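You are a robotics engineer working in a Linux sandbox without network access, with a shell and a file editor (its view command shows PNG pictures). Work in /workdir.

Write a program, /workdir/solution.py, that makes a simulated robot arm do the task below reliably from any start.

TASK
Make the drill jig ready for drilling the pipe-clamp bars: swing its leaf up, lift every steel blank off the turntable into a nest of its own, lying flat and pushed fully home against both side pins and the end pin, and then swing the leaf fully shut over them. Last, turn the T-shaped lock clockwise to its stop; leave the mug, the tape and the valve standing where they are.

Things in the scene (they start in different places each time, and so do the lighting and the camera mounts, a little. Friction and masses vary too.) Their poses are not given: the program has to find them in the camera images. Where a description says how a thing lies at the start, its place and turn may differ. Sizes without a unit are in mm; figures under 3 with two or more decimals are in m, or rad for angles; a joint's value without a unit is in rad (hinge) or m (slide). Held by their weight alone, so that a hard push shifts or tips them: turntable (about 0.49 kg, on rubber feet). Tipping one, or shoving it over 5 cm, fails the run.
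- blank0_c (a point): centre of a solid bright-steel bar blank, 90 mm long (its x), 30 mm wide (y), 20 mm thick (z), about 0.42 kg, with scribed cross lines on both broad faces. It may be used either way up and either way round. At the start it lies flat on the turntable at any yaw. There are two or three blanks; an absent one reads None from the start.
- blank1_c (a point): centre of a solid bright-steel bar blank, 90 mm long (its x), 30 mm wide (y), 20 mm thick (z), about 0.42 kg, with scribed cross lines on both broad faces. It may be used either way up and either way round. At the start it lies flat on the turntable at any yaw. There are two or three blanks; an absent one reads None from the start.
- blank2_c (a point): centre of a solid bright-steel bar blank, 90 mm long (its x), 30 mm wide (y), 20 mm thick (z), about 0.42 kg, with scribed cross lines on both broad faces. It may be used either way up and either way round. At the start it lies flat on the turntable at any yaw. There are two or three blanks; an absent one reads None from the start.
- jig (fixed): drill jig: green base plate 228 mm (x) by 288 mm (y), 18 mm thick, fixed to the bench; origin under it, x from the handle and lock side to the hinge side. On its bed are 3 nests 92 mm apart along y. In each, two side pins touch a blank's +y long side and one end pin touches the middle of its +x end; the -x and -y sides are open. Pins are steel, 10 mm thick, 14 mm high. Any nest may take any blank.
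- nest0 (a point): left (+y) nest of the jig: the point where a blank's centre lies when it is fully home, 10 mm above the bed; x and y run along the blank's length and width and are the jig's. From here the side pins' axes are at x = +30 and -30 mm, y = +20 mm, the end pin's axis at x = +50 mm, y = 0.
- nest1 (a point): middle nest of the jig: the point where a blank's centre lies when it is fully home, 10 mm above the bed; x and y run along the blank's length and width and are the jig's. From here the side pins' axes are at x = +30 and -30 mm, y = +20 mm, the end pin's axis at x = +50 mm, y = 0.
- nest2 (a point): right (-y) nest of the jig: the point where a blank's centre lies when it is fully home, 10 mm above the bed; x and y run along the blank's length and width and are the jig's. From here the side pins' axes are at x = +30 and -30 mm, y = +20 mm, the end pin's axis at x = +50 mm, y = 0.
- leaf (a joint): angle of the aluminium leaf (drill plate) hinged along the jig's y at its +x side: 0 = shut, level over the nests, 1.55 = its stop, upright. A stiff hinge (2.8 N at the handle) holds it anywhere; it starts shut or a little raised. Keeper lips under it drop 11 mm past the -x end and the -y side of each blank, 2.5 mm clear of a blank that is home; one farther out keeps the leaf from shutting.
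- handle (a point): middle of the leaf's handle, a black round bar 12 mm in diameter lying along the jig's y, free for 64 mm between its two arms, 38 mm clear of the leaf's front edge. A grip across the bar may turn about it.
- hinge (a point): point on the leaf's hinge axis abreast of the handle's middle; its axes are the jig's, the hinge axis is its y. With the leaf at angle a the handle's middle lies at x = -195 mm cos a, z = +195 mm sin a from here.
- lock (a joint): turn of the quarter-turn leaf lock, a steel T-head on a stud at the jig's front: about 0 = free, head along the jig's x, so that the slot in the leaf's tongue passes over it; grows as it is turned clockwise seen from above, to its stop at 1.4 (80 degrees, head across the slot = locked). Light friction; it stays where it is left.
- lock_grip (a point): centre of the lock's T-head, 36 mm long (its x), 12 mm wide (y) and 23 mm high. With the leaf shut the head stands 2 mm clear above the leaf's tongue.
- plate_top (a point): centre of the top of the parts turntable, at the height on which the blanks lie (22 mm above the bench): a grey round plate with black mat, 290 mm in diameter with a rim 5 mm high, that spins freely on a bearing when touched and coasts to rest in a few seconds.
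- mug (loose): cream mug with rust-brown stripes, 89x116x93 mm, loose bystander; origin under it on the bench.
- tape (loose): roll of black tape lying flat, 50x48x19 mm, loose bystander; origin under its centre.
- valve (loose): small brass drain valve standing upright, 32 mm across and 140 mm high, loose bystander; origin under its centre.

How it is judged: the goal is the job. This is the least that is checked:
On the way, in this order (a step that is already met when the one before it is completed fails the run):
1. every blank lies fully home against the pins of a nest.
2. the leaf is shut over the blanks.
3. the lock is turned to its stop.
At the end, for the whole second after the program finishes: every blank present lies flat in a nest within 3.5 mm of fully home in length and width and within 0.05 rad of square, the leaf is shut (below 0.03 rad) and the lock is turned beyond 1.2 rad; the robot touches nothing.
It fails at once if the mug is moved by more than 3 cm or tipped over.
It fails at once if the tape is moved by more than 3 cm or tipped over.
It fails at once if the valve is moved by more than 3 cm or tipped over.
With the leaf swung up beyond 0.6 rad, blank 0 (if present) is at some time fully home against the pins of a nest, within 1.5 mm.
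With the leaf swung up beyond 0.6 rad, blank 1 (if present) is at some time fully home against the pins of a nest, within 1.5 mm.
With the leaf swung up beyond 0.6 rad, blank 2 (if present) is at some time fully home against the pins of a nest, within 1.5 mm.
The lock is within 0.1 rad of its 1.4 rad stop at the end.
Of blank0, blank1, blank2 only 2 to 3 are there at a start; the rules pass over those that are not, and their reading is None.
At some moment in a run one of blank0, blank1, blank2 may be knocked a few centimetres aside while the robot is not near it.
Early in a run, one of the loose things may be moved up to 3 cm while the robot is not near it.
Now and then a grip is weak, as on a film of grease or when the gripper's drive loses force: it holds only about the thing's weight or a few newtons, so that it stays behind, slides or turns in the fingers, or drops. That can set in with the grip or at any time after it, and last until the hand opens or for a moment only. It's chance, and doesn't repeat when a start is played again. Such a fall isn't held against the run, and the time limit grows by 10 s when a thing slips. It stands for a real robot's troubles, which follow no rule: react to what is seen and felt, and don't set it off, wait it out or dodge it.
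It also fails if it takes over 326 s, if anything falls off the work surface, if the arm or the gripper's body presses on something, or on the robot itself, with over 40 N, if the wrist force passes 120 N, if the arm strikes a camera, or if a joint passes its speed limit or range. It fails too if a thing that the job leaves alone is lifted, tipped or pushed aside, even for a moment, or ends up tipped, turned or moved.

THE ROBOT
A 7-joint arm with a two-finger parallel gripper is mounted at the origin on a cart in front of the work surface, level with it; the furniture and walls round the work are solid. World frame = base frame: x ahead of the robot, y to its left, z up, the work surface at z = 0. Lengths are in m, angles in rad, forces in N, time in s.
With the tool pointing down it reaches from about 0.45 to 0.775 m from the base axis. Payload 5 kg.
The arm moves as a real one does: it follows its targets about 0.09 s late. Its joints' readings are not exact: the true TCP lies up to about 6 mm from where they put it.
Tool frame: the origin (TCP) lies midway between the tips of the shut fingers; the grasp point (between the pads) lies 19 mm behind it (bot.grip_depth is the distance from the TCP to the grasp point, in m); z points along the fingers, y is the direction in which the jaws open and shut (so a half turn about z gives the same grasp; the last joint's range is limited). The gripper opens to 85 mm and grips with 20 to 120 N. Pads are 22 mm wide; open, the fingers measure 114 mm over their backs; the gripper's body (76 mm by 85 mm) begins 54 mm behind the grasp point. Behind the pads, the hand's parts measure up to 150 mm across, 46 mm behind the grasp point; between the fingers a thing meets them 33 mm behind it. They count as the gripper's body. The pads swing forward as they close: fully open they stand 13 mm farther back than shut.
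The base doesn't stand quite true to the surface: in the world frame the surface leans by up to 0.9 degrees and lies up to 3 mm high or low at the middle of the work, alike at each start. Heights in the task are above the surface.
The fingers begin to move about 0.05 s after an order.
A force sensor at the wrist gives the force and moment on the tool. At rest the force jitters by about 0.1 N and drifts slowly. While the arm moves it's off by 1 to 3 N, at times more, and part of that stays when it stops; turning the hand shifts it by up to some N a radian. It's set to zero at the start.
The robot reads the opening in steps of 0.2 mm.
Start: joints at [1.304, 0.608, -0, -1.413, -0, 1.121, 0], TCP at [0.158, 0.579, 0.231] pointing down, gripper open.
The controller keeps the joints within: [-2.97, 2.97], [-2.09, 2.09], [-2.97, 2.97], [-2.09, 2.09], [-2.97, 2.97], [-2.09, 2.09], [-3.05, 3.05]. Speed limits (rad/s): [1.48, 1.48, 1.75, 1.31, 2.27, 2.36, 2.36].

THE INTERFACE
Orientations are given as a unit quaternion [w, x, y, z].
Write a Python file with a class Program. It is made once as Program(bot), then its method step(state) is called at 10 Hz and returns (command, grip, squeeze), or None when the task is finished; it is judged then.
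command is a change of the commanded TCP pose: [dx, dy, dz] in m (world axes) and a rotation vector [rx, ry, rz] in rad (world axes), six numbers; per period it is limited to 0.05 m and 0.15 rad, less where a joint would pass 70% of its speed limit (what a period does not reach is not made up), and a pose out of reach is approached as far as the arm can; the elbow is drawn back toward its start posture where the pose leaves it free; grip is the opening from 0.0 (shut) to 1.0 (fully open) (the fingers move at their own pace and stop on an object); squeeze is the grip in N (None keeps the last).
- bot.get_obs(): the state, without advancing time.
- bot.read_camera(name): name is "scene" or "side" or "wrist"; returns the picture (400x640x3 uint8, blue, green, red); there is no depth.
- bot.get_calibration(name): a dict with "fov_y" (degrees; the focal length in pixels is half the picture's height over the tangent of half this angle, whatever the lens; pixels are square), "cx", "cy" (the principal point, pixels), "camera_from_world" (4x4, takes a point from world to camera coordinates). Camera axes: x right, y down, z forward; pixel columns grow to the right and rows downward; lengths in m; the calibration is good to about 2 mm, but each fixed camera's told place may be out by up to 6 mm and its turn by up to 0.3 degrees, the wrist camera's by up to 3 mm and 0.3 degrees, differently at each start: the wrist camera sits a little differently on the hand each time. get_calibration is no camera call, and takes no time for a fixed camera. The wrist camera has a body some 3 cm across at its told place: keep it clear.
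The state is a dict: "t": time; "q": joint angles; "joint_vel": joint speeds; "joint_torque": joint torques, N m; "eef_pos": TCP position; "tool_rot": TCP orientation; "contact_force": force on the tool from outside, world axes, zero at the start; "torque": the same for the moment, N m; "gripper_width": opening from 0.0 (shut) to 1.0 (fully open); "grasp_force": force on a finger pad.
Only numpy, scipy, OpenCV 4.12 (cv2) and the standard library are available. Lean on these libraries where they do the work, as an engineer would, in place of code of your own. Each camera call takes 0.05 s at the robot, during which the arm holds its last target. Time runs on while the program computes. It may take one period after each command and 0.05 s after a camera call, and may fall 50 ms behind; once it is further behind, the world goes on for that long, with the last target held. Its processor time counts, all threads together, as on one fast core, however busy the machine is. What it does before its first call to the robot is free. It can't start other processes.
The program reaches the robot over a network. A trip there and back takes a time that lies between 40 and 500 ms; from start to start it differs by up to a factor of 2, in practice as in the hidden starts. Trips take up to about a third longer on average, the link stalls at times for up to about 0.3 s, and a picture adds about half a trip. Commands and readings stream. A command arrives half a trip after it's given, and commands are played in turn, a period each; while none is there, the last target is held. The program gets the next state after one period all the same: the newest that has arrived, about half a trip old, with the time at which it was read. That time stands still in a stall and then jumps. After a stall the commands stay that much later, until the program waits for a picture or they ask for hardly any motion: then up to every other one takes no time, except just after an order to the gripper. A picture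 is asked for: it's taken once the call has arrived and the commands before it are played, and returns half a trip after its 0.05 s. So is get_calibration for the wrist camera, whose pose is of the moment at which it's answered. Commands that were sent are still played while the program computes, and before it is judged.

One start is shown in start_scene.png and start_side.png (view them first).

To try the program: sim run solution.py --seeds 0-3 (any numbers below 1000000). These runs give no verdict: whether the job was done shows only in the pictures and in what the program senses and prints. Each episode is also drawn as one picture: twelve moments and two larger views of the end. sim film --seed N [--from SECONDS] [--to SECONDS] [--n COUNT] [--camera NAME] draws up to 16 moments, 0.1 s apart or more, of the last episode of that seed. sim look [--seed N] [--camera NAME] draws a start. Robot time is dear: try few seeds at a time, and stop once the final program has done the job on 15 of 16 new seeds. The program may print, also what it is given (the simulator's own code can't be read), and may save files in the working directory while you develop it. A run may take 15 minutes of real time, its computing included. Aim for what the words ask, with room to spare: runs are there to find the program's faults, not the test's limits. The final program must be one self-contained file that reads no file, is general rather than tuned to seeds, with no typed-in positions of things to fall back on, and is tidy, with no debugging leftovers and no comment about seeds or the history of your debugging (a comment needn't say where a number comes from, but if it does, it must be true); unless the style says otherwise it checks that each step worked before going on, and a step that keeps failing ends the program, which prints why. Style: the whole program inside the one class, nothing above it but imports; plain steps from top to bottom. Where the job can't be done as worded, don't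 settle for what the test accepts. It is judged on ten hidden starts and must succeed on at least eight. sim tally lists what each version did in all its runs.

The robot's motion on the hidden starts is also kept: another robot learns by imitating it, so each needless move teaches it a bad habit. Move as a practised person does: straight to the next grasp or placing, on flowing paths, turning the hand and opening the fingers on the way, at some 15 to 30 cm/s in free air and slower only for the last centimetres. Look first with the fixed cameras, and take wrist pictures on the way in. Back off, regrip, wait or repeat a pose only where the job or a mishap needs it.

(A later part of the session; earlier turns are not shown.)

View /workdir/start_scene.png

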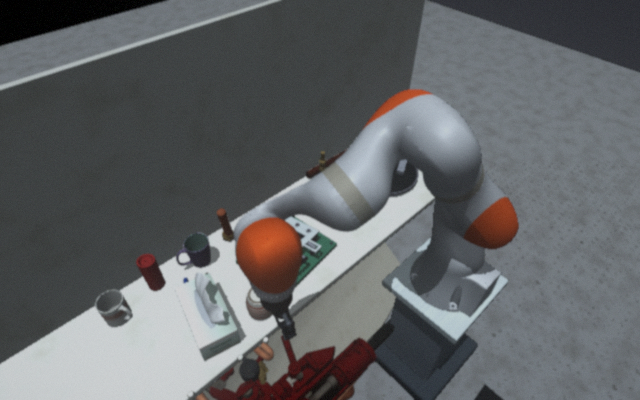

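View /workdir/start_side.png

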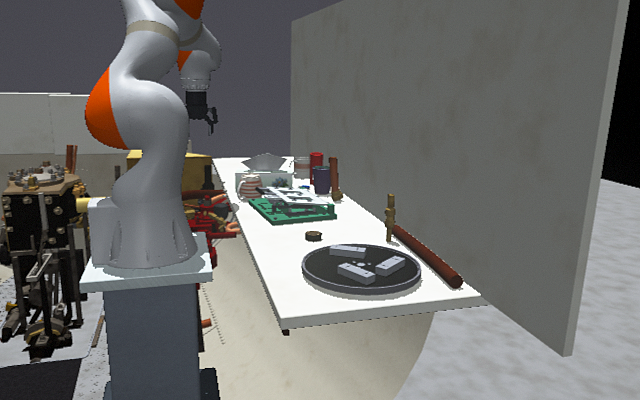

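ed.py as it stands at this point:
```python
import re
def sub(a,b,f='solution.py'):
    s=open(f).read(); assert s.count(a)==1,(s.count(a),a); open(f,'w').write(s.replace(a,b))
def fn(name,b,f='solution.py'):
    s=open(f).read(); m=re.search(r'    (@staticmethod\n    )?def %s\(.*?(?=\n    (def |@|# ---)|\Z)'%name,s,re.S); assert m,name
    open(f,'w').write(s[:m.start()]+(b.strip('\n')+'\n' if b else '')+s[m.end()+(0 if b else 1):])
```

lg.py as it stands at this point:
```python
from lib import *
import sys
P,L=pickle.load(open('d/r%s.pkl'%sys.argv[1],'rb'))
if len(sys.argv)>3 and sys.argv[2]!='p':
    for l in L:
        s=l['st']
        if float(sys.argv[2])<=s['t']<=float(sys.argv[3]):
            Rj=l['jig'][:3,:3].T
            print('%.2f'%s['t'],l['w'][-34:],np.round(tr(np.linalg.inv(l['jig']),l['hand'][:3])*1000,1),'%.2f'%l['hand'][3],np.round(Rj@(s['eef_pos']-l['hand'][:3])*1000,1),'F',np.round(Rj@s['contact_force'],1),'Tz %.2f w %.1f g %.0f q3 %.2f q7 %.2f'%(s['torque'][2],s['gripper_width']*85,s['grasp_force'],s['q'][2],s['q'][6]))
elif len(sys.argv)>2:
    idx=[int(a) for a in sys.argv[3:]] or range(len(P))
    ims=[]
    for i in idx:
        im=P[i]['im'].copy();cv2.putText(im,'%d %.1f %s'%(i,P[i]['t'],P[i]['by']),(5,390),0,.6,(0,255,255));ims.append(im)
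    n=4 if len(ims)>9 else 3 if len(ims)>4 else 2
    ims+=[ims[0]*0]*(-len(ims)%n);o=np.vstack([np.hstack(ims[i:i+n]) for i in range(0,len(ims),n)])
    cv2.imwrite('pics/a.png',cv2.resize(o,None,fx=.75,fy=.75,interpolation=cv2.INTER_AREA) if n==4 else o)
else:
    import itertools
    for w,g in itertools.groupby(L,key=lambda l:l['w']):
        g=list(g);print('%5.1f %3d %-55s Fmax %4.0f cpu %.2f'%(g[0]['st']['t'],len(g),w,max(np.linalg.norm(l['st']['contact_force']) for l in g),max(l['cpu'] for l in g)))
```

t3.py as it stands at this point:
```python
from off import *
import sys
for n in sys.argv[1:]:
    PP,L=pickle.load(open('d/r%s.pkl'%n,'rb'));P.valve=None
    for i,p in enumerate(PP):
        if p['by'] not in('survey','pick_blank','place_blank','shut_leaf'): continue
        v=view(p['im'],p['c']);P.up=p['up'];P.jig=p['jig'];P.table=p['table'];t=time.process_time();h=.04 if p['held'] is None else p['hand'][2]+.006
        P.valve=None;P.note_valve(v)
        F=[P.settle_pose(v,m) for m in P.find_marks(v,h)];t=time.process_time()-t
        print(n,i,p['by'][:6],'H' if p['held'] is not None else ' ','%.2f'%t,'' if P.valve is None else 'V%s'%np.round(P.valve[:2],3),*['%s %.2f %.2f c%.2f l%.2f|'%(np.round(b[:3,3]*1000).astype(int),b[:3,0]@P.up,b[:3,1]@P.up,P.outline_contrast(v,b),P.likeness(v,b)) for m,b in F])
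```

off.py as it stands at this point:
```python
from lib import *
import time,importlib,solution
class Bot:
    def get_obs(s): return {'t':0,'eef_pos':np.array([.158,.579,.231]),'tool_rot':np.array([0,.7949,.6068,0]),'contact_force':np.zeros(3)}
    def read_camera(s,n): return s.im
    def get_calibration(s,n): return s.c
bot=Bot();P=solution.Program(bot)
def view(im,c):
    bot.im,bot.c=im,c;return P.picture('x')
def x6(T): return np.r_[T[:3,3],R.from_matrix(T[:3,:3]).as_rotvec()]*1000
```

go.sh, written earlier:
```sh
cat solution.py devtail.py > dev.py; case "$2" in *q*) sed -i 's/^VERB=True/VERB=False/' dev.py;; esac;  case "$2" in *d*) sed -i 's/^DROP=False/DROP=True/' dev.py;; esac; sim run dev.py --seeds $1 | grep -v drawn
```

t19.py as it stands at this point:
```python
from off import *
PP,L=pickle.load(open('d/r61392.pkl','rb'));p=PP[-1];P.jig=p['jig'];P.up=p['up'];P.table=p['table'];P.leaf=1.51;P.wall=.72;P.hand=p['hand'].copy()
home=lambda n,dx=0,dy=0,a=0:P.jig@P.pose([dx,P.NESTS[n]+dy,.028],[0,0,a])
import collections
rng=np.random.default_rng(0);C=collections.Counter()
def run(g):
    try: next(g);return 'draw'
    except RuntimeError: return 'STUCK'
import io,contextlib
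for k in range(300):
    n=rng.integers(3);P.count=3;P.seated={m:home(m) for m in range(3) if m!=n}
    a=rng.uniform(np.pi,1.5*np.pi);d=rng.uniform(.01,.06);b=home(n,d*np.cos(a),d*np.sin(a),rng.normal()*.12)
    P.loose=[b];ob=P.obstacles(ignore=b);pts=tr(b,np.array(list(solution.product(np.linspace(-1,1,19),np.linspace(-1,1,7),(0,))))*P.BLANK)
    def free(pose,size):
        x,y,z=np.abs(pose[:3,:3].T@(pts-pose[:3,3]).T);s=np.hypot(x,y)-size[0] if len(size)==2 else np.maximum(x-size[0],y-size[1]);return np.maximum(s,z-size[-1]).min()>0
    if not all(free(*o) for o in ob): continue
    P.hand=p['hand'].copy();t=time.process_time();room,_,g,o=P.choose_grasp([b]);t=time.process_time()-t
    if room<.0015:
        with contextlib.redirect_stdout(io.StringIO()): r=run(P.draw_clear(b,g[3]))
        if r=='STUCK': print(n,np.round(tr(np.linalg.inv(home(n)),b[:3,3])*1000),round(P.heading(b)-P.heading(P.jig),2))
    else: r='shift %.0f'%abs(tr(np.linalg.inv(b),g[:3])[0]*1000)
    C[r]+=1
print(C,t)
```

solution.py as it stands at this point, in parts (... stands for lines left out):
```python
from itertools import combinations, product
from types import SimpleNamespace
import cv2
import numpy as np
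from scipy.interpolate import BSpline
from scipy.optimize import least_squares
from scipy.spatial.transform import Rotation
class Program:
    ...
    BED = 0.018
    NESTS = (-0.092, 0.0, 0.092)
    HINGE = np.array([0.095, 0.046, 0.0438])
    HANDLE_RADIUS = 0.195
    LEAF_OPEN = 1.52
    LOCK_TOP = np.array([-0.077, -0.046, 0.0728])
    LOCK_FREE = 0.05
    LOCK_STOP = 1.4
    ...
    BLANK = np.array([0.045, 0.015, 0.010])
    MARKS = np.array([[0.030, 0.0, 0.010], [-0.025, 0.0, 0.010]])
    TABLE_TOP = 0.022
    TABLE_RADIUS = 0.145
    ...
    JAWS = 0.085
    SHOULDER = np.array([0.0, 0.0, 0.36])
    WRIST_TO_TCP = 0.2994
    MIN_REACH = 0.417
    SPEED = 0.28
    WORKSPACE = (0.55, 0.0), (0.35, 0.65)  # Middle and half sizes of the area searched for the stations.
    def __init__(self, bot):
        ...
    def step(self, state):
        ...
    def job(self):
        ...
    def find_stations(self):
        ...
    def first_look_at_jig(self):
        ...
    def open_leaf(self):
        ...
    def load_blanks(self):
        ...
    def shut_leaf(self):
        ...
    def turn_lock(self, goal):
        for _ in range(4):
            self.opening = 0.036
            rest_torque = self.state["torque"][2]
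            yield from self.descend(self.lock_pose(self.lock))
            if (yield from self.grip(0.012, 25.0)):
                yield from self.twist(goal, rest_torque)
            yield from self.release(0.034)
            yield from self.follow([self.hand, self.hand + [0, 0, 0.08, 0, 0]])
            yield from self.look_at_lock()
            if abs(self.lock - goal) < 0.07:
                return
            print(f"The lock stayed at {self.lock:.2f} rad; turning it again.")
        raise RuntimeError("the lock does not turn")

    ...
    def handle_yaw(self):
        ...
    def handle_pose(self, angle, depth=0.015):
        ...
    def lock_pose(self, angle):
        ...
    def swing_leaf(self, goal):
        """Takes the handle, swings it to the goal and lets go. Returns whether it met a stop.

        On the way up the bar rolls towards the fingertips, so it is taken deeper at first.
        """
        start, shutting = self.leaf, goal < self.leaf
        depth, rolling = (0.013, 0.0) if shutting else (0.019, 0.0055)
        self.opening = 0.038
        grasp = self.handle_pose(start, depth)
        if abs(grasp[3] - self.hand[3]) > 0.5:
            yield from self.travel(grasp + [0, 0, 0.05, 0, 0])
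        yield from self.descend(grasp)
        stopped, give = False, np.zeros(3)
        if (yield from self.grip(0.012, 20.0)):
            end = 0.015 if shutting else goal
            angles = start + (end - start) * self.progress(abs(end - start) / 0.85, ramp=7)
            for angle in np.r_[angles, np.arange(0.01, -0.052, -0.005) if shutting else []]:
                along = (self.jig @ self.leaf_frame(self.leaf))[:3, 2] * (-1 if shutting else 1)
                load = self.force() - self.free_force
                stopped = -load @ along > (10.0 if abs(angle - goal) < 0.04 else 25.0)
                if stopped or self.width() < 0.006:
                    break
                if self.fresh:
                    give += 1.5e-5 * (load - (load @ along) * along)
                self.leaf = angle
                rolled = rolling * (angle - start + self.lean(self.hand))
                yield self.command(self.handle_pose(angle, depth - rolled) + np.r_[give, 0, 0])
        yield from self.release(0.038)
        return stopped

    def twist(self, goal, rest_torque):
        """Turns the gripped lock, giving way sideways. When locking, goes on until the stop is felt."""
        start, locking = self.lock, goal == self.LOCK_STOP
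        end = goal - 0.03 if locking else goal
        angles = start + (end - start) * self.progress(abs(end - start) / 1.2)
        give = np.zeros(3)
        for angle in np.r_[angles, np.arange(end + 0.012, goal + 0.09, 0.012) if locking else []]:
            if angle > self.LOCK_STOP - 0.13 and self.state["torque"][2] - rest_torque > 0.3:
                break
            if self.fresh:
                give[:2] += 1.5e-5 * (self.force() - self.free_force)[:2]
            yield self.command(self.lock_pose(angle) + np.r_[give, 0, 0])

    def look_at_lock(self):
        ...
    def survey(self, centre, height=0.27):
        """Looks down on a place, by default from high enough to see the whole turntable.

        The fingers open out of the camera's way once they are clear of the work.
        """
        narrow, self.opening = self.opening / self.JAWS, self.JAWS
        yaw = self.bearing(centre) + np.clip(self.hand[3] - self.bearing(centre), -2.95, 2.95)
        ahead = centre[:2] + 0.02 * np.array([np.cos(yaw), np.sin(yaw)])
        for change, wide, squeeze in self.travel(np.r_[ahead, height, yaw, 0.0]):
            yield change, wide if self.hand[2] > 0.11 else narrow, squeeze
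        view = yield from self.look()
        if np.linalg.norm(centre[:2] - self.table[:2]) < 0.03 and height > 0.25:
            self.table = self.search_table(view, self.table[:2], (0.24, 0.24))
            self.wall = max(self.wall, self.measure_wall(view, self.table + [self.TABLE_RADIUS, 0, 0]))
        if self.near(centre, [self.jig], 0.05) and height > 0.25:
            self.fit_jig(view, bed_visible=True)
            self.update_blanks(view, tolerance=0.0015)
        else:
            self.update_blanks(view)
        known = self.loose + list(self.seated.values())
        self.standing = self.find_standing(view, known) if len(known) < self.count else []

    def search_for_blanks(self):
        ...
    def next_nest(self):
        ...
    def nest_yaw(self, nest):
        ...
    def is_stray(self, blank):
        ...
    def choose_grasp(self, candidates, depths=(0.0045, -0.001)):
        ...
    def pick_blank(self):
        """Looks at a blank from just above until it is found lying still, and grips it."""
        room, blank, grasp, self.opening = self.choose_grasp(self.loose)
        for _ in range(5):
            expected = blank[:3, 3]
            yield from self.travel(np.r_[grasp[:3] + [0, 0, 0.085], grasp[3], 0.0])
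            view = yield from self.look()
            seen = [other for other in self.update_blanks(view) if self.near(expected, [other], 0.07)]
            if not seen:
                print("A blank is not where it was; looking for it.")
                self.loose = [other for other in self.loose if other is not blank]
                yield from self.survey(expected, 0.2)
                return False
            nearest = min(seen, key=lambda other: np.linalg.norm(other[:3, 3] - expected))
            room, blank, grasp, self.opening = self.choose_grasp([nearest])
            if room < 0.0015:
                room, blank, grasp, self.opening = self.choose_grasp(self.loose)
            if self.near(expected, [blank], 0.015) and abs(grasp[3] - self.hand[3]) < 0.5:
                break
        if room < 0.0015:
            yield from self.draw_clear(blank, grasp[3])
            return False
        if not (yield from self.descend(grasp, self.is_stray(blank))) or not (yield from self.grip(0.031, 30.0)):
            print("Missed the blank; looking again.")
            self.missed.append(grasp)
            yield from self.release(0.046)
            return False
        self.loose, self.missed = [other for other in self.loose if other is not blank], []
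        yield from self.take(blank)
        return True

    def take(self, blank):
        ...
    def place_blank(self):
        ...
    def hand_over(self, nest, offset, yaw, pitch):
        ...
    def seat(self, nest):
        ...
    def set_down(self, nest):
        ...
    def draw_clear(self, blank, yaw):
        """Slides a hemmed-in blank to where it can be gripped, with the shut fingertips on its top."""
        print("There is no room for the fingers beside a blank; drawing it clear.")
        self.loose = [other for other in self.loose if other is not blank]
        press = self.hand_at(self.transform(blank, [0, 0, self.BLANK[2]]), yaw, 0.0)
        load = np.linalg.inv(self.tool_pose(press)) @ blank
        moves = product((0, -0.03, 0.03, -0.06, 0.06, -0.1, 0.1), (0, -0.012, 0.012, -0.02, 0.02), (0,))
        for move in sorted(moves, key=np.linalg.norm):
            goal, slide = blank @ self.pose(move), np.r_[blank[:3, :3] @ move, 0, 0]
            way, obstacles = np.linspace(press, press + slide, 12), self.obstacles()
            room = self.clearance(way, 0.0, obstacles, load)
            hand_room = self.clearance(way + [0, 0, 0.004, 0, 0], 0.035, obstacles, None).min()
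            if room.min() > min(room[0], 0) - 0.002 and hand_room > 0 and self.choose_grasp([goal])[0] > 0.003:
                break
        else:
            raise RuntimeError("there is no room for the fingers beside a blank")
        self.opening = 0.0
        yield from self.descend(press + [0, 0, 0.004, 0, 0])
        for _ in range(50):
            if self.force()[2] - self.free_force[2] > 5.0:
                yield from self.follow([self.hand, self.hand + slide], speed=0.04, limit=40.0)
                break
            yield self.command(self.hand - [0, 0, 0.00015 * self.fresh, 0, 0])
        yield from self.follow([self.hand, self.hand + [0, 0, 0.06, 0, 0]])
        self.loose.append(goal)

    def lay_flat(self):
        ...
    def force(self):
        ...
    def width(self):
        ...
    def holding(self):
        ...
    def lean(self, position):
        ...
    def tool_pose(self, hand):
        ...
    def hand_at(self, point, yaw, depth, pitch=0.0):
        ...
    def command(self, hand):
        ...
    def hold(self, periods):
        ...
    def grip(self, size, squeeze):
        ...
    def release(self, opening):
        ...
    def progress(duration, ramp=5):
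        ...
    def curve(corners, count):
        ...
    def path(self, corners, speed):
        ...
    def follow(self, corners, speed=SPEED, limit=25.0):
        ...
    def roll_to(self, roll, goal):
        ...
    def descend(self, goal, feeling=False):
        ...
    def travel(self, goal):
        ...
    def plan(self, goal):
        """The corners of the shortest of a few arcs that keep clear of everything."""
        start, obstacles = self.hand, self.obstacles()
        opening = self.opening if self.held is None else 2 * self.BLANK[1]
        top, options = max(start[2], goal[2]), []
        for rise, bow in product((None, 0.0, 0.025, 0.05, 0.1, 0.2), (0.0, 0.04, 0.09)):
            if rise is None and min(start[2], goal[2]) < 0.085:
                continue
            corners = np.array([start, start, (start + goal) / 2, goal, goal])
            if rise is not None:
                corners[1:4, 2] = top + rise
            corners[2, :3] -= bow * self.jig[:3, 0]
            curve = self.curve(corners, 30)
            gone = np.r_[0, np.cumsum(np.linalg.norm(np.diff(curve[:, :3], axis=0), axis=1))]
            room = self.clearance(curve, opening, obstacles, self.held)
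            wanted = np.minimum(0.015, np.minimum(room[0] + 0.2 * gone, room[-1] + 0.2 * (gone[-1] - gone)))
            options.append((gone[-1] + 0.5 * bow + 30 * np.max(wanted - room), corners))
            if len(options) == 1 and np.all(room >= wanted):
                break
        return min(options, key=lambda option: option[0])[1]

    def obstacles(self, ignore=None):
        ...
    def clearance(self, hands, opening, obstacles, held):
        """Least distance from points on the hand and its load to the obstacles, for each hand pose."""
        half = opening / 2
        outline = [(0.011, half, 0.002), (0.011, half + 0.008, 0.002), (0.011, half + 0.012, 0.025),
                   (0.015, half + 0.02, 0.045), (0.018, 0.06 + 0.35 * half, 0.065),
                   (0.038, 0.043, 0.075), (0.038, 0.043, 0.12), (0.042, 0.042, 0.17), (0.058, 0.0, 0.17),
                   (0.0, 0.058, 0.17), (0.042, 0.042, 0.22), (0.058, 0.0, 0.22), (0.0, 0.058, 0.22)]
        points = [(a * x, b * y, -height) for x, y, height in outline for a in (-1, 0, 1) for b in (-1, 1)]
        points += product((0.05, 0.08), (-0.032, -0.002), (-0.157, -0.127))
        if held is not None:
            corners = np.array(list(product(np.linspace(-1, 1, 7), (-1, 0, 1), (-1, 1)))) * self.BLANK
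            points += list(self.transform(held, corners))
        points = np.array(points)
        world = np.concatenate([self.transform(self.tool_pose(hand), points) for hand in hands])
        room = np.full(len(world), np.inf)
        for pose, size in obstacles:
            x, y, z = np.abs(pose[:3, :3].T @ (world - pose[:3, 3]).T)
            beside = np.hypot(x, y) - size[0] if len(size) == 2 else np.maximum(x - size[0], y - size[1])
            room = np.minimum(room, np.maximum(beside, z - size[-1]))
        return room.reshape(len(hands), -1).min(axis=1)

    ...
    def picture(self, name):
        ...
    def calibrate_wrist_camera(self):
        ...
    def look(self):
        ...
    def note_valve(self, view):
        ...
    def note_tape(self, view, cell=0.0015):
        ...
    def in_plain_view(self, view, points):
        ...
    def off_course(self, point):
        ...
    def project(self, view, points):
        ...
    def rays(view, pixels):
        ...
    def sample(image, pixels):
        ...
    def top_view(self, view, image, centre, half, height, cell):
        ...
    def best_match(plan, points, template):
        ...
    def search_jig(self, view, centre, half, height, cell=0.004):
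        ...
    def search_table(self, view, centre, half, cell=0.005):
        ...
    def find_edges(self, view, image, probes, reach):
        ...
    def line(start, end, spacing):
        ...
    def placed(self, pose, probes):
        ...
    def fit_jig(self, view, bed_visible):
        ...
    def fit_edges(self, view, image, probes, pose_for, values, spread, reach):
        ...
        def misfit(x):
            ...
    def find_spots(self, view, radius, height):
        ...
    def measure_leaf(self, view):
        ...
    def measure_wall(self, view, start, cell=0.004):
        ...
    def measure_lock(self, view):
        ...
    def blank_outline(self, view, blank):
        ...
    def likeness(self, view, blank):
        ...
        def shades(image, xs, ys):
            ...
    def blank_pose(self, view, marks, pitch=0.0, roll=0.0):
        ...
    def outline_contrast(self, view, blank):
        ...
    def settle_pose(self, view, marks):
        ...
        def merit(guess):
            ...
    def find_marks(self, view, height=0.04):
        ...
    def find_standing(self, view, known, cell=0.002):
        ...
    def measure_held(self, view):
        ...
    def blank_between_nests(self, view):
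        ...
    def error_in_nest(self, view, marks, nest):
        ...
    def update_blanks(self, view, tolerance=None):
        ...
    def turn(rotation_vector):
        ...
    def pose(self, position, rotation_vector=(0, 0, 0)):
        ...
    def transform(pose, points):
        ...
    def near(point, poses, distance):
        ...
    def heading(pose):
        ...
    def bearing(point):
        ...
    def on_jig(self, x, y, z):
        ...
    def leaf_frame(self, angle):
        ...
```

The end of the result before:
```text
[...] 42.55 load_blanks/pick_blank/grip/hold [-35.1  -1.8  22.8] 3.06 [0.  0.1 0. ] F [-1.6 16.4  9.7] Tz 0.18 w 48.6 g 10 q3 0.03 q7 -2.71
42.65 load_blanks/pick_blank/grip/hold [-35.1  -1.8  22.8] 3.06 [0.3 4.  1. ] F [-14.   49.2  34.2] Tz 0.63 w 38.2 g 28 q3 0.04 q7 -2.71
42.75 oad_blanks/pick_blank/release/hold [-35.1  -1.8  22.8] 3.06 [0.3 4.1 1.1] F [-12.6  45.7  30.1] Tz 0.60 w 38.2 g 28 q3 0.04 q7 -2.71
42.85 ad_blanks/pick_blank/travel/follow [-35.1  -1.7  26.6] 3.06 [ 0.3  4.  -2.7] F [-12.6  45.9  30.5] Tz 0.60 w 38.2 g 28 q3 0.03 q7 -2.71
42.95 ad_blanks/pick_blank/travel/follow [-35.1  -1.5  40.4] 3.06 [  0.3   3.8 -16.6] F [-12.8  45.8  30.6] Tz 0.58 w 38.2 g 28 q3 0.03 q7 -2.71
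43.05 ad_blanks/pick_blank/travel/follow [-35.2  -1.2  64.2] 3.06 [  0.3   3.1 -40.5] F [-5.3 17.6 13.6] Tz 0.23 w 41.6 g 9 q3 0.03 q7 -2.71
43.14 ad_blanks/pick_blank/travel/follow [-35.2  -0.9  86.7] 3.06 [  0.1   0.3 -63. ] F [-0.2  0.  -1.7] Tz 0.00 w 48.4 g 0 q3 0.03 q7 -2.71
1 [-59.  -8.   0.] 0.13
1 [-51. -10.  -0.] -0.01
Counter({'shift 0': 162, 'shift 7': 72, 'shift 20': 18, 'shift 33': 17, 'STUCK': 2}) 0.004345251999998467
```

```bash
cd /workdir && cat > e22.py <<'EOF'
from ed import *
sub('''        press = self.hand_at(self.transform(blank, [0, 0, self.BLANK[2]]), yaw, 0.0)
        load = np.linalg.inv(self.tool_pose(press)) @ blank
        moves = product((0, -0.03, 0.03, -0.06, 0.06, -0.1, 0.1), (0, -0.012, 0.012, -0.02, 0.02), (0,))
        for move in sorted(moves, key=np.linalg.norm):
''','''        moves = product((0, -0.03, 0.03, -0.06, 0.06, -0.1, 0.1), (0, -0.012, 0.012, -0.02, 0.02), (0,))
        for shift, move in product((0, -0.025, 0.025), sorted(moves, key=np.linalg.norm)):
            press = self.hand_at(self.transform(blank, [shift, 0, self.BLANK[2]]), yaw, 0.0)
''')
sub('''            room = self.clearance(way, 0.0, obstacles, load)
''','''            room = self.clearance(way, 0.0, obstacles, np.linalg.inv(self.tool_pose(press)) @ blank)
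''')
sub('''            self.missed.append(grasp)
            yield from self.release(0.046)
''','''            self.missed.append(grasp)
            yield from self.release(opening)
''')
sub('''        if not (yield from self.descend(grasp, self.is_stray(blank))) or''','''        opening = self.opening
        if not (yield from self.descend(grasp, self.is_stray(blank))) or''')
s=open('t19.py').read()
s=s.replace("d=rng.uniform(.01,.06);b=home(n,d*np.cos(a),d*np.sin(a),rng.normal()*.12)\n    P.loose=[b];ob=P.obstacles(ignore=b);pts=tr(b,np.array(list(solution.product(np.linspace(-1,1,19),np.linspace(-1,1,7),(0,))))*P.BLANK)","d=rng.uniform(.03,.075);yw=rng.normal()*.06;P.loose=[];ob=P.obstacles()")
s=s.replace("    if not all(free(*o) for o in ob): continue\n","""    for d in np.arange(d,0,-.001):
        b=home(n,d*np.cos(a),d*np.sin(a),yw);pts=tr(b,np.array(list(solution.product(np.linspace(-1,1,31),np.linspace(-1,1,7),(0,))))*P.BLANK)
        if all(free(*o) for o in ob): break
    else: continue
    P.loose=[b]
""")
open('t19.py','w').write(s)
EOF
python3 e22.py; python3 t19.py; sim run solution.py --seeds 32 | grep -v drawn
```

```text
Counter({'shift 0': 175, 'shift 7': 45, 'draw': 34, 'shift 33': 33, 'shift 20': 13}) 0.0016503109999987942
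seed 32: ran (75.54 s, 1.15 s of it while the program computed)
  peaks (forces smoothed over 0.04 s; joint_speed as a share of its limit): {'wrist_N': 101.35, 'joint_speed': 0.56}
  printed:
    The blank is not home yet; taking it again.
    A blank has left its nest; putting it back.
    The blank is not square in the fingers; setting it down.
    The blank is not home yet; taking it again.
    Done: 2 blanks home, leaf shut and locked.
1 run
```

```bash
cd /workdir && python3 - <<'EOF'
from ed import *
sub('np.arange(0.01, -0.052, -0.005)','np.arange(0.011, -0.052, -0.003)')
EOF
sh go.sh 32; python3 lg.py 61392 | grep -v look/hold | awk '{if ($(NF-2)>14) print}'
```

```text
seed 32: ran (87.27 s, 1.22 s of it while the program computed)
  peaks (forces smoothed over 0.04 s; joint_speed as a share of its limit): {'wrist_N': 59.09, 'joint_speed': 0.56}
  printed:
       2.7 leaf 0.186 (thought 0.000)
       8.2 leaf 1.518 (thought 1.520)
       16.2 held True [-0.   0.  -4.5] [-0.1  0.1 -4.4]
       19.4 nest 0 err 0.16
       25.9 held True [-0.  -0.  -4.5] [-0.1  0.2 -4.4]
       29.3 nest 1 err 0.09
       29.3 nest 0 err 0.09
       31.6 leaf 1.514 (thought 1.518)
    A blank has left its nest; putting it back.
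       34.1 nest 0 err 2.30
    The blank slipped out of the fingers; looking for it.
       40.4 nest 0 err 1.67
    Missed the blank; looking again.
       47.5 nest 0 err 2.17
       52.7 held True [20.   0.  -4.5] [19.7  0.2 -4.8]
    The blank is not square in the fingers; setting it down.
       56.4 nest 1 err 16.29
       56.4 nest 0 err 0.12
    The blank is not home yet; taking it again.
       57.4 nest 1 err 16.35
       57.4 nest 0 err 0.42
       62.2 held True [ 0.   0.  -4.5] [-0.4  0.2 -4.4]
       65.4 nest 1 err 0.16
       65.4 nest 0 err 0.08
       67.5 leaf 1.518 (thought 1.514)
       67.5 nest 1 err 0.45
       67.5 lock 0.050
       73.7 leaf -0.002 (thought 0.008)
       73.7 lock 0.090
       78.5 lock 1.320
    The lock stayed at 1.32 rad; turning it again.
       82.1 lock 1.310
    The lock stayed at 1.31 rad; turning it again.
       85.7 lock 1.350
    Done: 2 blanks home, leaf shut and locked.
    log 61392
1 run
  4.3   4 open_leaf/swing_leaf/grip/hold                          Fmax   36 cpu 0.00
  4.7  22 open_leaf/swing_leaf                                    Fmax   18 cpu 0.00
 45.7   5 load_blanks/pick_blank/grip/hold                        Fmax   59 cpu 0.00
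 46.2   3 load_blanks/pick_blank/release/hold                     Fmax   59 cpu 0.00
 71.5   3 shut_leaf/swing_leaf/release/hold                       Fmax   35 cpu 0.00
 79.9  10 turn_lock/twist                                         Fmax   15 cpu 0.00
 83.0   4 turn_lock/grip/hold                                     Fmax   33 cpu 0.00
 83.5  10 turn_lock/twist                                         Fmax   20 cpu 0.00
```

```bash
cd /workdir && python3 lg.py 61392 75 85 | grep -v follow | cut -c1-140;python3 lg.py 61392 45.5 46.5 | cut -c1-140; python3 t3.py 61392 | tail -14; python3 lg.py 61392 p 12 13 14 15 22 23 24 25 
```

View /workdir/pics/a.png

```text
75.02 turn_lock/grip/hold [-77.  -46.   55.8] -0.18 [-0.1 -0.   0.2] F [-0.   0.5 -0.5] Tz -0.01 w 35.9 g 0 q3 -0.24 q7 0.22
75.12 turn_lock/grip/hold [-77.  -46.   55.8] -0.18 [-0. -0.  0.] F [-0.2  0.2 -0.2] Tz -0.01 w 22.9 g 0 q3 -0.23 q7 0.23
75.21 turn_lock/grip/hold [-77.  -46.   55.8] -0.18 [0.  0.1 0. ] F [-2.8  2.3  6.9] Tz 0.06 w 11.2 g 32 q3 -0.23 q7 0.23
75.32 turn_lock/twist [-77.  -46.   55.8] -0.18 [0.  0.1 0.1] F [-1.4  1.4  4. ] Tz 0.05 w 11.2 g 31 q3 -0.22 q7 0.23
75.42 turn_lock/twist [-77.  -46.   55.8] -0.22 [0.1 0.1 0.1] F [-1.4  0.8  4.2] Tz 0.07 w 11.2 g 31 q3 -0.22 q7 0.23
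75.51 turn_lock/twist [-77.  -45.9  55.8] -0.30 [0.1 0.1 0.1] F [-1.2  1.5  4.1] Tz 0.07 w 11.2 g 31 q3 -0.22 q7 0.24
75.62 turn_lock/twist [-77.1 -45.9  55.8] -0.41 [0.1 0.1 0.1] F [-1.6  1.4  4.4] Tz 0.06 w 11.2 g 31 q3 -0.23 q7 0.27
75.71 turn_lock/twist [-77.1 -45.9  55.8] -0.52 [0.1 0.1 0.1] F [-0.8  2.1  4.1] Tz 0.06 w 11.2 g 31 q3 -0.23 q7 0.32
75.81 turn_lock/twist [-77.1 -45.8  55.8] -0.64 [0.1 0.1 0.1] F [-0.9  3.2  3.6] Tz 0.08 w 11.2 g 31 q3 -0.26 q7 0.40
75.91 turn_lock/twist [-77.1 -45.7  55.8] -0.76 [0.1 0.1 0.1] F [-0.4  5.8  1.7] Tz 0.07 w 11.2 g 31 q3 -0.28 q7 0.49
76.02 turn_lock/twist [-77.1 -45.6  55.8] -0.87 [0.1 0.2 0.1] F [0.4 6.  1.2] Tz 0.05 w 11.2 g 31 q3 -0.31 q7 0.59
76.12 turn_lock/twist [-77.  -45.5  55.8] -0.99 [0.1 0.2 0. ] F [ 1.2  5.8 -0.4] Tz 0.06 w 11.2 g 31 q3 -0.34 q7 0.68
76.21 turn_lock/twist [-77.  -45.4  55.8] -1.11 [0.1 0.2 0. ] F [ 2.4  7.  -1.2] Tz 0.07 w 11.2 g 30 q3 -0.36 q7 0.76
76.32 turn_lock/twist [-77.  -45.3  55.8] -1.22 [0.1 0.2 0. ] F [ 1.9  6.7 -4.1] Tz 0.06 w 11.2 g 30 q3 -0.38 q7 0.87
76.41 turn_lock/twist [-76.9 -45.2  55.8] -1.33 [0.1 0.2 0. ] F [ 2.8  6.8 -4.6] Tz 0.07 w 11.2 g 30 q3 -0.40 q7 0.97
76.52 turn_lock/twist [-76.9 -45.1  55.8] -1.41 [0.1 0.1 0. ] F [ 3.3  7.3 -5.1] Tz 0.05 w 11.2 g 30 q3 -0.42 q7 1.07
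76.62 turn_lock/twist [-76.8 -45.   55.8] -1.45 [ 0.1  0.1 -0. ] F [ 4.2  5.7 -5.5] Tz 0.05 w 11.2 g 30 q3 -0.45 q7 1.16
76.71 turn_lock/twist [-76.8 -44.9  55.8] -1.46 [ 0.1  0.1 -0. ] F [ 3.5  5.3 -6.3] Tz 0.06 w 11.2 g 30 q3 -0.46 q7 1.23
76.82 turn_lock/twist [-76.7 -44.8  55.8] -1.47 [ 0.1  0.1 -0. ] F [ 3.2  4.1 -6.6] Tz 0.03 w 11.2 g 30 q3 -0.45 q7 1.29
76.91 turn_lock/twist [-76.6 -44.8  55.8] -1.48 [ 0.1  0.  -0. ] F [ 3.3  2.9 -5.3] Tz 0.05 w 11.2 g 30 q3 -0.44 q7 1.31
77.01 turn_lock/twist [-76.6 -44.8  55.8] -1.49 [ 0.1  0.  -0. ] F [ 3.2  1.9 -4.2] Tz 0.06 w 11.2 g 30 q3 -0.43 q7 1.34
77.12 turn_lock/twist [-76.6 -44.7  55.8] -1.50 [ 0.1 -0.  -0. ] F [ 2.   1.3 -3.8] Tz 0.03 w 11.2 g 30 q3 -0.42 q7 1.36
77.22 turn_lock/twist [-76.5 -44.7  55.8] -1.52 [ 0.1 -0.  -0. ] F [ 2.   0.8 -2.6] Tz 0.15 w 11.2 g 31 q3 -0.42 q7 1.37
77.32 turn_lock/release/hold [-76.5 -44.7  55.8] -1.52 [ 0.1 -0.  -0. ] F [ 1.6 -0.1 -1.4] Tz 0.43 w 11.2 g 33 q3 -0.41 q7 1.39
77.41 turn_lock/release/hold [-76.5 -44.7  55.8] -1.52 [ 0.1 -0.   0. ] F [ 1.6 -0.5 -0.4] Tz 0.61 w 11.2 g 36 q3 -0.40 q7 1.41
77.52 turn_lock/release/hold [-76.5 -44.7  55.8] -1.52 [ 0. -0. -0.] F [-0.1  0.3 -0. ] Tz 0.00 w 24.5 g 0 q3 -0.40 q7 1.42
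78.41 turn_lock/look_at_lock/look/hold [-76.7 -43.4 135.8] -1.52 [ 0.1  0.  -1.4] F [-0.1  0.2 -0.1] Tz 0.01 w 34.1 g 0 q3 -0.42 q7 1.54
79.47 turn_lock/grip/hold [-77.2 -45.8  55.8] -1.40 [-0.1 -0.   1.3] F [-0.5  0.2 -0.4] Tz -0.02 w 35.9 g 0 q3 -0.26 q7 1.43
79.58 turn_lock/grip/hold [-77.2 -45.8  55.8] -1.40 [-0.1 -0.   0.2] F [-0.3  0.4  0. ] Tz -0.03 w 35.9 g 0 q3 -0.25 q7 1.43
79.68 turn_lock/grip/hold [-77.2 -45.8  55.8] -1.40 [-0. -0. -0.] F [-0.1  0.1 -0. ] Tz -0.02 w 21.4 g 0 q3 -0.24 q7 1.44
79.78 turn_lock/grip/hold [-77.2 -45.8  55.8] -1.40 [1.2 0.7 0.3] F [ 9.9  8.6 -4.9] Tz -0.07 w 11.2 g 33 q3 -0.23 q7 1.45
79.88 turn_lock/twist [-77.1 -45.7  55.8] -1.41 [1.  0.5 0.3] F [11.3  9.5 -4.1] Tz -0.05 w 11.2 g 33 q3 -0.23 q7 1.46
79.98 turn_lock/twist [-76.9 -45.6  55.8] -1.42 [0.8 0.3 0.3] F [11.3  9.4 -4.1] Tz -0.01 w 11.2 g 33 q3 -0.22 q7 1.46
80.08 turn_lock/twist [-76.7 -45.5  55.8] -1.44 [0.7 0.2 0.3] F [ 9.9  6.7 -2. ] Tz 0.06 w 11.2 g 33 q3 -0.22 q7 1.46
80.17 turn_lock/twist [-76.6 -45.4  55.8] -1.45 [0.6 0.2 0.3] F [ 8.5  5.9 -0.6] Tz 0.05 w 11.2 g 33 q3 -0.22 q7 1.47
80.28 turn_lock/twist [-76.5 -45.3  55.8] -1.45 [0.6 0.2 0.2] F [7.7 4.9 1.5] Tz 0.05 w 11.2 g 34 q3 -0.22 q7 1.49
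80.38 turn_lock/twist [-76.4 -45.3  55.8] -1.46 [0.5 0.2 0.2] F [6.4 3.5 3. ] Tz 0.05 w 11.2 g 34 q3 -0.21 q7 1.51
80.48 turn_lock/twist [-76.3 -45.2  55.8] -1.48 [0.5 0.2 0.2] F [5.5 2.  4.2] Tz 0.06 w 11.2 g 34 q3 -0.21 q7 1.52
80.58 turn_lock/twist [-76.2 -45.2  55.8] -1.49 [0.4 0.1 0.2] F [4.9 2.2 5.4] Tz 0.04 w 11.2 g 34 q3 -0.20 q7 1.54
80.62 turn_lock/twist [-76.1 -45.2  55.8] -1.50 [0.4 0.1 0.2] F [4.5 1.9 5.7] Tz 0.04 w 11.2 g 34 q3 -0.20 q7 1.54
80.78 turn_lock/twist [-76.1 -45.2  55.8] -1.51 [0.3 0.1 0.2] F [3.6 1.4 7.2] Tz 0.24 w 11.2 g 34 q3 -0.20 q7 1.56
80.88 turn_lock/release/hold [-76.1 -45.2  55.8] -1.51 [0.4 0.2 0.2] F [2.9 1.1 7.6] Tz 0.56 w 11.2 g 35 q3 -0.21 q7 1.57
80.98 turn_lock/release/hold [-76.1 -45.2  55.8] -1.51 [0.4 0.2 0.2] F [2.9 0.4 8.3] Tz 0.77 w 11.2 g 38 q3 -0.20 q7 1.58
81.08 turn_lock/release/hold [-76.1 -45.2  55.8] -1.51 [0. 0. 0.] F [-0.1  0.2  0.1] Tz -0.01 w 23.3 g 0 q3 -0.20 q7 1.59
81.98 turn_lock/look_at_lock/look/hold [-75.1 -44.7 135.8] -1.51 [ 0.1  0.  -1.2] F [-0.3  0.3  0.7] Tz 0.00 w 34.1 g 0 q3 -0.22 q7 1.65
83.05 turn_lock/grip/hold [-77.3 -45.8  55.8] -1.39 [-0.1 -0.   1.9] F [-0.1  0.3 -0.1] Tz 0.00 w 35.9 g 0 q3 -0.12 q7 1.54
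83.16 turn_lock/grip/hold [-77.3 -45.8  55.8] -1.39 [-0.1 -0.   0.3] F [-0.1  0.  -0.4] Tz -0.00 w 35.9 g 0 q3 -0.12 q7 1.54
83.25 turn_lock/grip/hold [-77.3 -45.8  55.8] -1.39 [-0. -0.  0.] F [ 0.4  0.2 -0.2] Tz -0.01 w 26.5 g 0 q3 -0.12 q7 1.54
83.35 turn_lock/grip/hold [-77.3 -45.8  55.8] -1.39 [1.  0.6 0.2] F [ 26.3  16.8 -10.1] Tz -0.08 w 11.8 g 14 q3 -0.12 q7 1.54
83.46 turn_lock/twist [-77.1 -45.6  55.8] -1.40 [1.3 0.6 0.3] F [14.7 11.1 -7.1] Tz -0.05 w 11.2 g 33 q3 -0.11 q7 1.55
83.56 turn_lock/twist [-76.9 -45.4  55.8] -1.41 [1.  0.5 0.3] F [14.7 11.  -6.9] Tz -0.03 w 11.2 g 33 q3 -0.11 q7 1.55
83.66 turn_lock/twist [-76.7 -45.3  55.8] -1.43 [0.9 0.4 0.3] F [13.   9.4 -5. ] Tz 0.06 w 11.2 g 33 q3 -0.11 q7 1.56
83.75 turn_lock/twist [-76.5 -45.2  55.8] -1.45 [0.8 0.3 0.3] F [11.   7.8 -1.8] Tz 0.05 w 11.2 g 34 q3 -0.11 q7 1.57
83.84 turn_lock/twist [-76.4 -45.1  55.8] -1.45 [0.7 0.2 0.3] F [9.2 6.7 0.1] Tz 0.04 w 11.2 g 34 q3 -0.11 q7 1.58
83.95 turn_lock/twist [-76.2 -45.   55.8] -1.46 [0.6 0.2 0.3] F [8.7 4.8 1.9] Tz 0.07 w 11.2 g 34 q3 -0.11 q7 1.60
84.05 turn_lock/twist [-76.1 -45.   55.8] -1.47 [0.6 0.2 0.3] F [7.2 3.9 3.7] Tz 0.05 w 11.2 g 35 q3 -0.11 q7 1.61
84.16 turn_lock/twist [-76.  -44.9  55.8] -1.49 [0.5 0.2 0.3] F [6.6 3.1 4.5] Tz 0.05 w 11.2 g 35 q3 -0.11 q7 1.62
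84.25 turn_lock/twist [-75.9 -44.9  55.8] -1.50 [0.5 0.2 0.3] F [5.4 2.5 5.6] Tz 0.06 w 11.2 g 35 q3 -0.11 q7 1.63
84.36 turn_lock/twist [-75.9 -44.9  55.8] -1.51 [0.4 0.1 0.3] F [4.9 1.7 6.9] Tz 0.06 w 11.2 g 35 q3 -0.11 q7 1.64
84.46 turn_lock/release/hold [-75.9 -44.9  55.8] -1.51 [0.5 0.2 0.3] F [4.1 1.8 7.7] Tz 0.42 w 11.2 g 35 q3 -0.11 q7 1.65
84.55 turn_lock/release/hold [-75.9 -44.9  55.8] -1.51 [0.5 0.2 0.3] F [3.3 1.5 8.3] Tz 0.68 w 11.2 g 37 q3 -0.11 q7 1.66
84.65 turn_lock/release/hold [-75.9 -44.9  55.8] -1.51 [0.2 0.1 0.1] F [-0.9  0.3  0.3] Tz -0.02 w 17.1 g 0 q3 -0.11 q7 1.67
45.52 d_blanks/pick_blank/descend/follow [-35.3  -2.2  23.5] 3.06 [-0.   0.   1.7] F [ 0.5 -0.1  0.1] Tz 0.00 w 52.0 g 0 q3 0.01 q7 -2.72
45.62 d_blanks/pick_blank/descend/follow [-35.3  -2.2  23.4] 3.06 [-0.   0.   1.1] F [ 0.3  0.1 -0. ] Tz 0.01 w 52.0 g 0 q3 0.01 q7 -2.72
45.73 load_blanks/pick_blank/grip/hold [-35.3  -2.2  23.4] 3.06 [-0.   0.   0.5] F [ 0.4  0.2 -0. ] Tz -0.01 w 52.0 g 0 q3 0.01 q7 -2.72
45.83 load_blanks/pick_blank/grip/hold [-35.3  -2.2  23.4] 3.06 [-0.   0.   0.1] F [ 0.4  0.3 -0.3] Tz -0.02 w 52.0 g 0 q3 0.01 q7 -2.72
45.91 load_blanks/pick_blank/grip/hold [-35.3  -2.2  23.4] 3.06 [-0.  0.  0.] F [ 0.6  0.  -0.3] Tz -0.01 w 52.0 g 0 q3 0.01 q7 -2.72
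45.91 load_blanks/pick_blank/grip/hold [-35.3  -2.2  23.4] 3.06 [-0.  0.  0.] F [ 0.6  0.  -0.3] Tz -0.01 w 52.0 g 0 q3 0.01 q7 -2.72
46.12 load_blanks/pick_blank/grip/hold [-35.3  -2.2  23.4] 3.06 [0.3 4.3 1.1] F [-12.7  48.1  31. ] Tz 0.62 w 38.2 g 27 q3 0.02 q7 -2.72
46.23 oad_blanks/pick_blank/release/hold [-35.3  -2.2  23.4] 3.06 [0.3 4.3 1.1] F [-12.6  48.   31.3] Tz 0.62 w 38.2 g 27 q3 0.02 q7 -2.72
46.33 oad_blanks/pick_blank/release/hold [-35.3  -2.2  23.4] 3.06 [0.3 4.3 1.1] F [-12.8  48.1  31. ] Tz 0.63 w 38.2 g 27 q3 0.02 q7 -2.72
46.39 oad_blanks/pick_blank/release/hold [-35.3  -2.2  23.4] 3.06 [0.3 4.3 1.1] F [-12.9  48.1  31.1] Tz 0.63 w 38.2 g 27 q3 0.02 q7 -2.72
61392 9 place_ H 0.22  [524  84  32] -0.00 -0.00 c0.79 l0.97| [527 172  52] 0.00 -0.00 c0.78 l0.96|
61392 10 place_   0.01 V[ 0.651 -0.01 ] [531 176  33] -0.00 -0.00 c0.96 l1.00| [523  84  32] -0.00 -0.00 c0.84 l0.99|
61392 11 shut_l   0.01  [499 181  34] 0.00 -0.00 c0.89 l0.81|
61392 12 pick_b   0.01  [501 178  33] 0.00 0.00 c1.00 l1.00| [523  84  33] 0.00 0.00 c0.85 l0.98|
61392 13 survey   0.01  [501 177  33] 0.00 -0.00 c1.00 l1.00| [523  84  32] 0.00 0.00 c0.91 l0.99|
61392 14 pick_b   0.01  [501 177  33] 0.00 0.00 c0.93 l1.00|
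61392 15 pick_b   0.01  [501 178  33] 0.00 0.00 c1.00 l1.00| [523  84  32] 0.00 0.00 c0.86 l0.94|
61392 16 place_ H 0.02  [520 162  63] -0.00 -0.00 c0.94 l1.00| [524  84  32] -0.00 -0.00 c0.80 l0.95|
61392 17 place_   0.01 V[ 0.651 -0.01 ] [521 160  33] -0.00 -0.00 c1.00 l1.00| [523  84  32] 0.00 0.00 c0.87 l0.98|
61392 18 pick_b   0.01  [522 160  33] -0.00 0.00 c0.93 l1.00| [523  84  32] -0.00 -0.00 c0.87 l0.99|
61392 19 place_ H 0.22  [527 172  52] 0.00 -0.00 c0.73 l0.96| [524  84  32] -0.00 0.00 c0.79 l0.95|
61392 20 place_   0.02 V[ 0.651 -0.01 ] [531 176  33] 0.00 -0.00 c0.95 l1.00| [523  84  32] -0.00 0.00 c0.83 l0.99|
61392 21 shut_l   0.01 V[ 0.65  -0.012] [529 178  33] 0.00 0.00 c0.88 l0.81|
61392 22 shut_l   0.01
```

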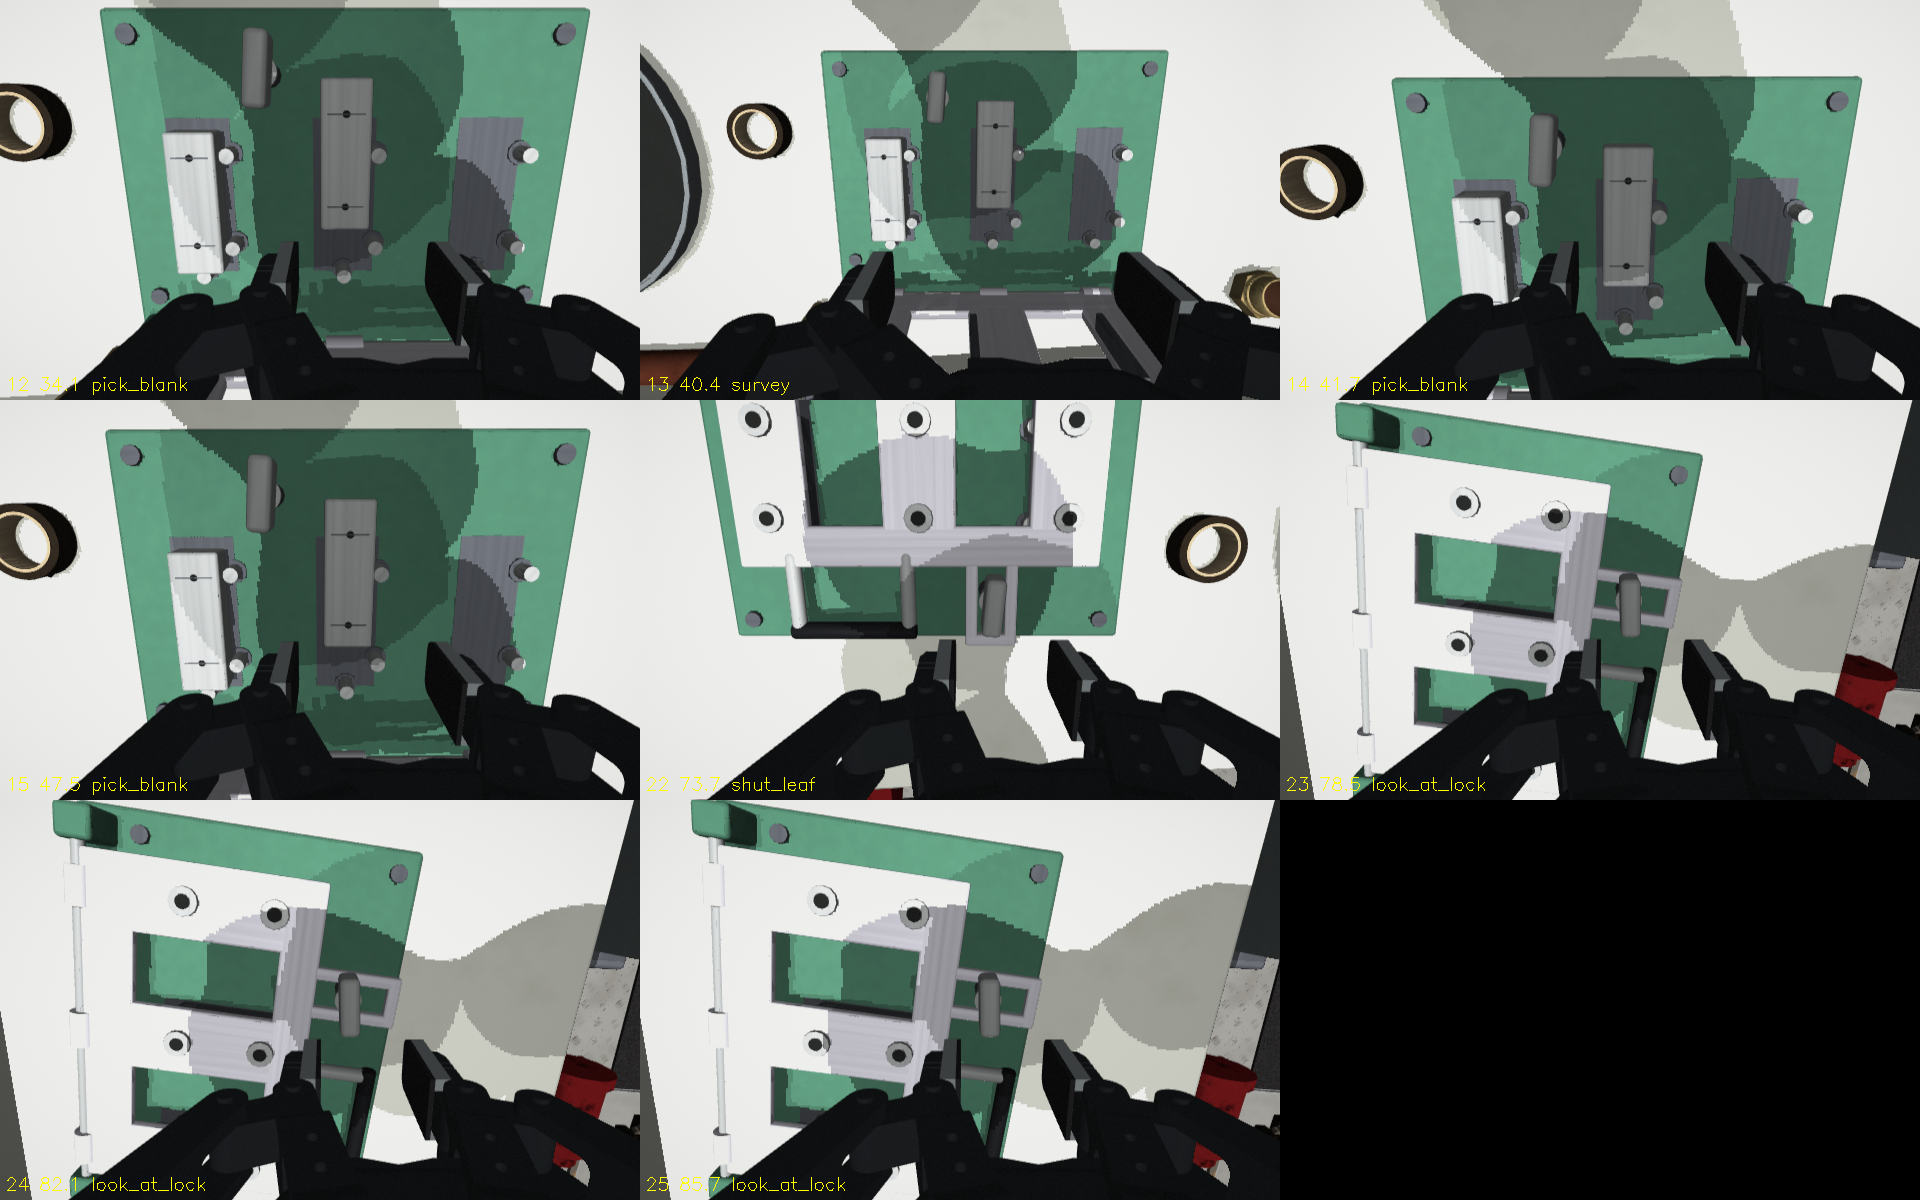

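```bash
cd /workdir && cat > e23.py <<'EOF'
from ed import *
sub('''        outline = [(0.011, half, 0.002), (0.011, half + 0.008, 0.002), (0.011, half + 0.012, 0.025),
''','''        outline = [(0.011, half, 0.002), (0.0055, half + 0.004, 0.002), (0.011, half + 0.004, 0.002),
                   (0.011, half + 0.008, 0.002), (0.011, half + 0.012, 0.025),
''')
sub('''            if (yield from self.grip(0.012, 25.0)):
                yield from self.twist(goal, rest_torque)
''','''            at_stop = (yield from self.grip(0.012, 25.0)) and (yield from self.twist(goal, rest_torque))
''')
sub('if abs(self.lock - goal) < 0.07:','if abs(self.lock - goal) < (0.15 if at_stop else 0.07):')
sub('''        """Turns the gripped lock, giving way sideways. When locking, goes on until the stop is felt."""''',
'''        """Turns the gripped lock, giving way sideways. Returns whether its stop was felt."""''')
sub('''rest_torque > 0.3:
                break
''','''rest_torque > 0.3:
                return True
''')
sub('''            yield self.command(self.lock_pose(angle) + np.r_[give, 0, 0])
''','''            yield self.command(self.lock_pose(angle) + np.r_[give, 0, 0])
        return False
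''')
EOF
python3 e23.py; python3 t19.py; cat > t20.py <<'EOF'
from off import *
PP,L=pickle.load(open('d/r61392.pkl','rb'));p=PP[14];P.jig=p['jig'];P.up=p['up'];P.table=p['table'];P.leaf=1.51;P.wall=.72;P.hand=p['hand'].copy();P.count=2
for x in np.arange(0,-.062,-.004):
  o=[]
  for y in(0,-.002,-.005,-.009):
    b=P.jig@P.pose([x,y,.028]);P.loose=[b];room,_,g,op=P.choose_grasp([b]);o.append('%3.0f/%2.0f/%4.1f'%(tr(P.jig*0+np.linalg.inv(P.jig),g[:3])[0]*1000,op*1000,room*1000))
  print('%3.0f'%(x*1000),*o,sep=' | ')
EOF
python3 t20.py
```

```text
Counter({'shift 0': 177, 'shift 7': 45, 'shift 33': 33, 'draw': 32, 'shift 20': 13}) 0.001497200999999393
  0 |   0/52/ 7.8 |   0/52/ 7.8 |   0/52/ 7.8 |   0/52/ 7.8
 -4 |  -4/52/ 9.5 |  -4/52/ 9.5 |  -4/52/ 9.5 |  -4/52/ 9.5
 -8 |  -8/52/ 6.2 |  -8/52/ 6.0 |  -8/52/ 6.0 |  -8/52/ 6.0
-12 |  -5/52/ 9.1 |  -5/52/ 9.0 |  -5/52/ 9.0 |  -5/52/ 9.0
-16 |  -9/52/ 5.2 |  -9/52/ 5.0 |  -9/52/ 5.0 |  -9/52/ 5.0
-20 |   0/52/ 7.8 |   0/52/ 7.8 |   0/52/ 7.8 | -13/36/ 1.7
-24 |  -4/52/ 9.5 |  -4/52/ 9.5 |  -4/52/ 9.5 |  -4/52/ 9.5
-28 |  -8/52/ 6.2 |  -8/52/ 6.0 |  -8/52/ 6.0 |  -8/52/ 6.0
-32 |   1/52/ 6.8 |   1/52/ 6.8 |   1/52/ 6.8 |   1/52/ 6.8
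-36 |  -3/52/ 9.5 |  -3/52/ 9.5 |  -3/52/ 9.5 |  -3/52/ 9.5
-40 |  -7/52/ 7.2 |  -7/52/ 7.0 |  -7/52/ 7.0 |  -7/52/ 7.0
-44 | -11/52/ 3.2 | -11/52/ 3.0 | -11/52/ 3.1 | -11/36/ 3.5
-48 | -48/36/-0.0 | -48/43/ 1.2 | -48/36/ 1.2 | -48/52/ 0.0
-52 | -52/36/-0.0 | -52/43/ 1.2 | -52/36/ 1.2 | -45/52/-1.0
-56 | -56/36/-0.0 | -56/43/ 1.2 | -56/36/ 1.2 | -49/52/-1.0
-60 | -60/36/-0.0 | -60/43/ 1.2 | -60/36/ 1.2 | -60/36/-1.0
```

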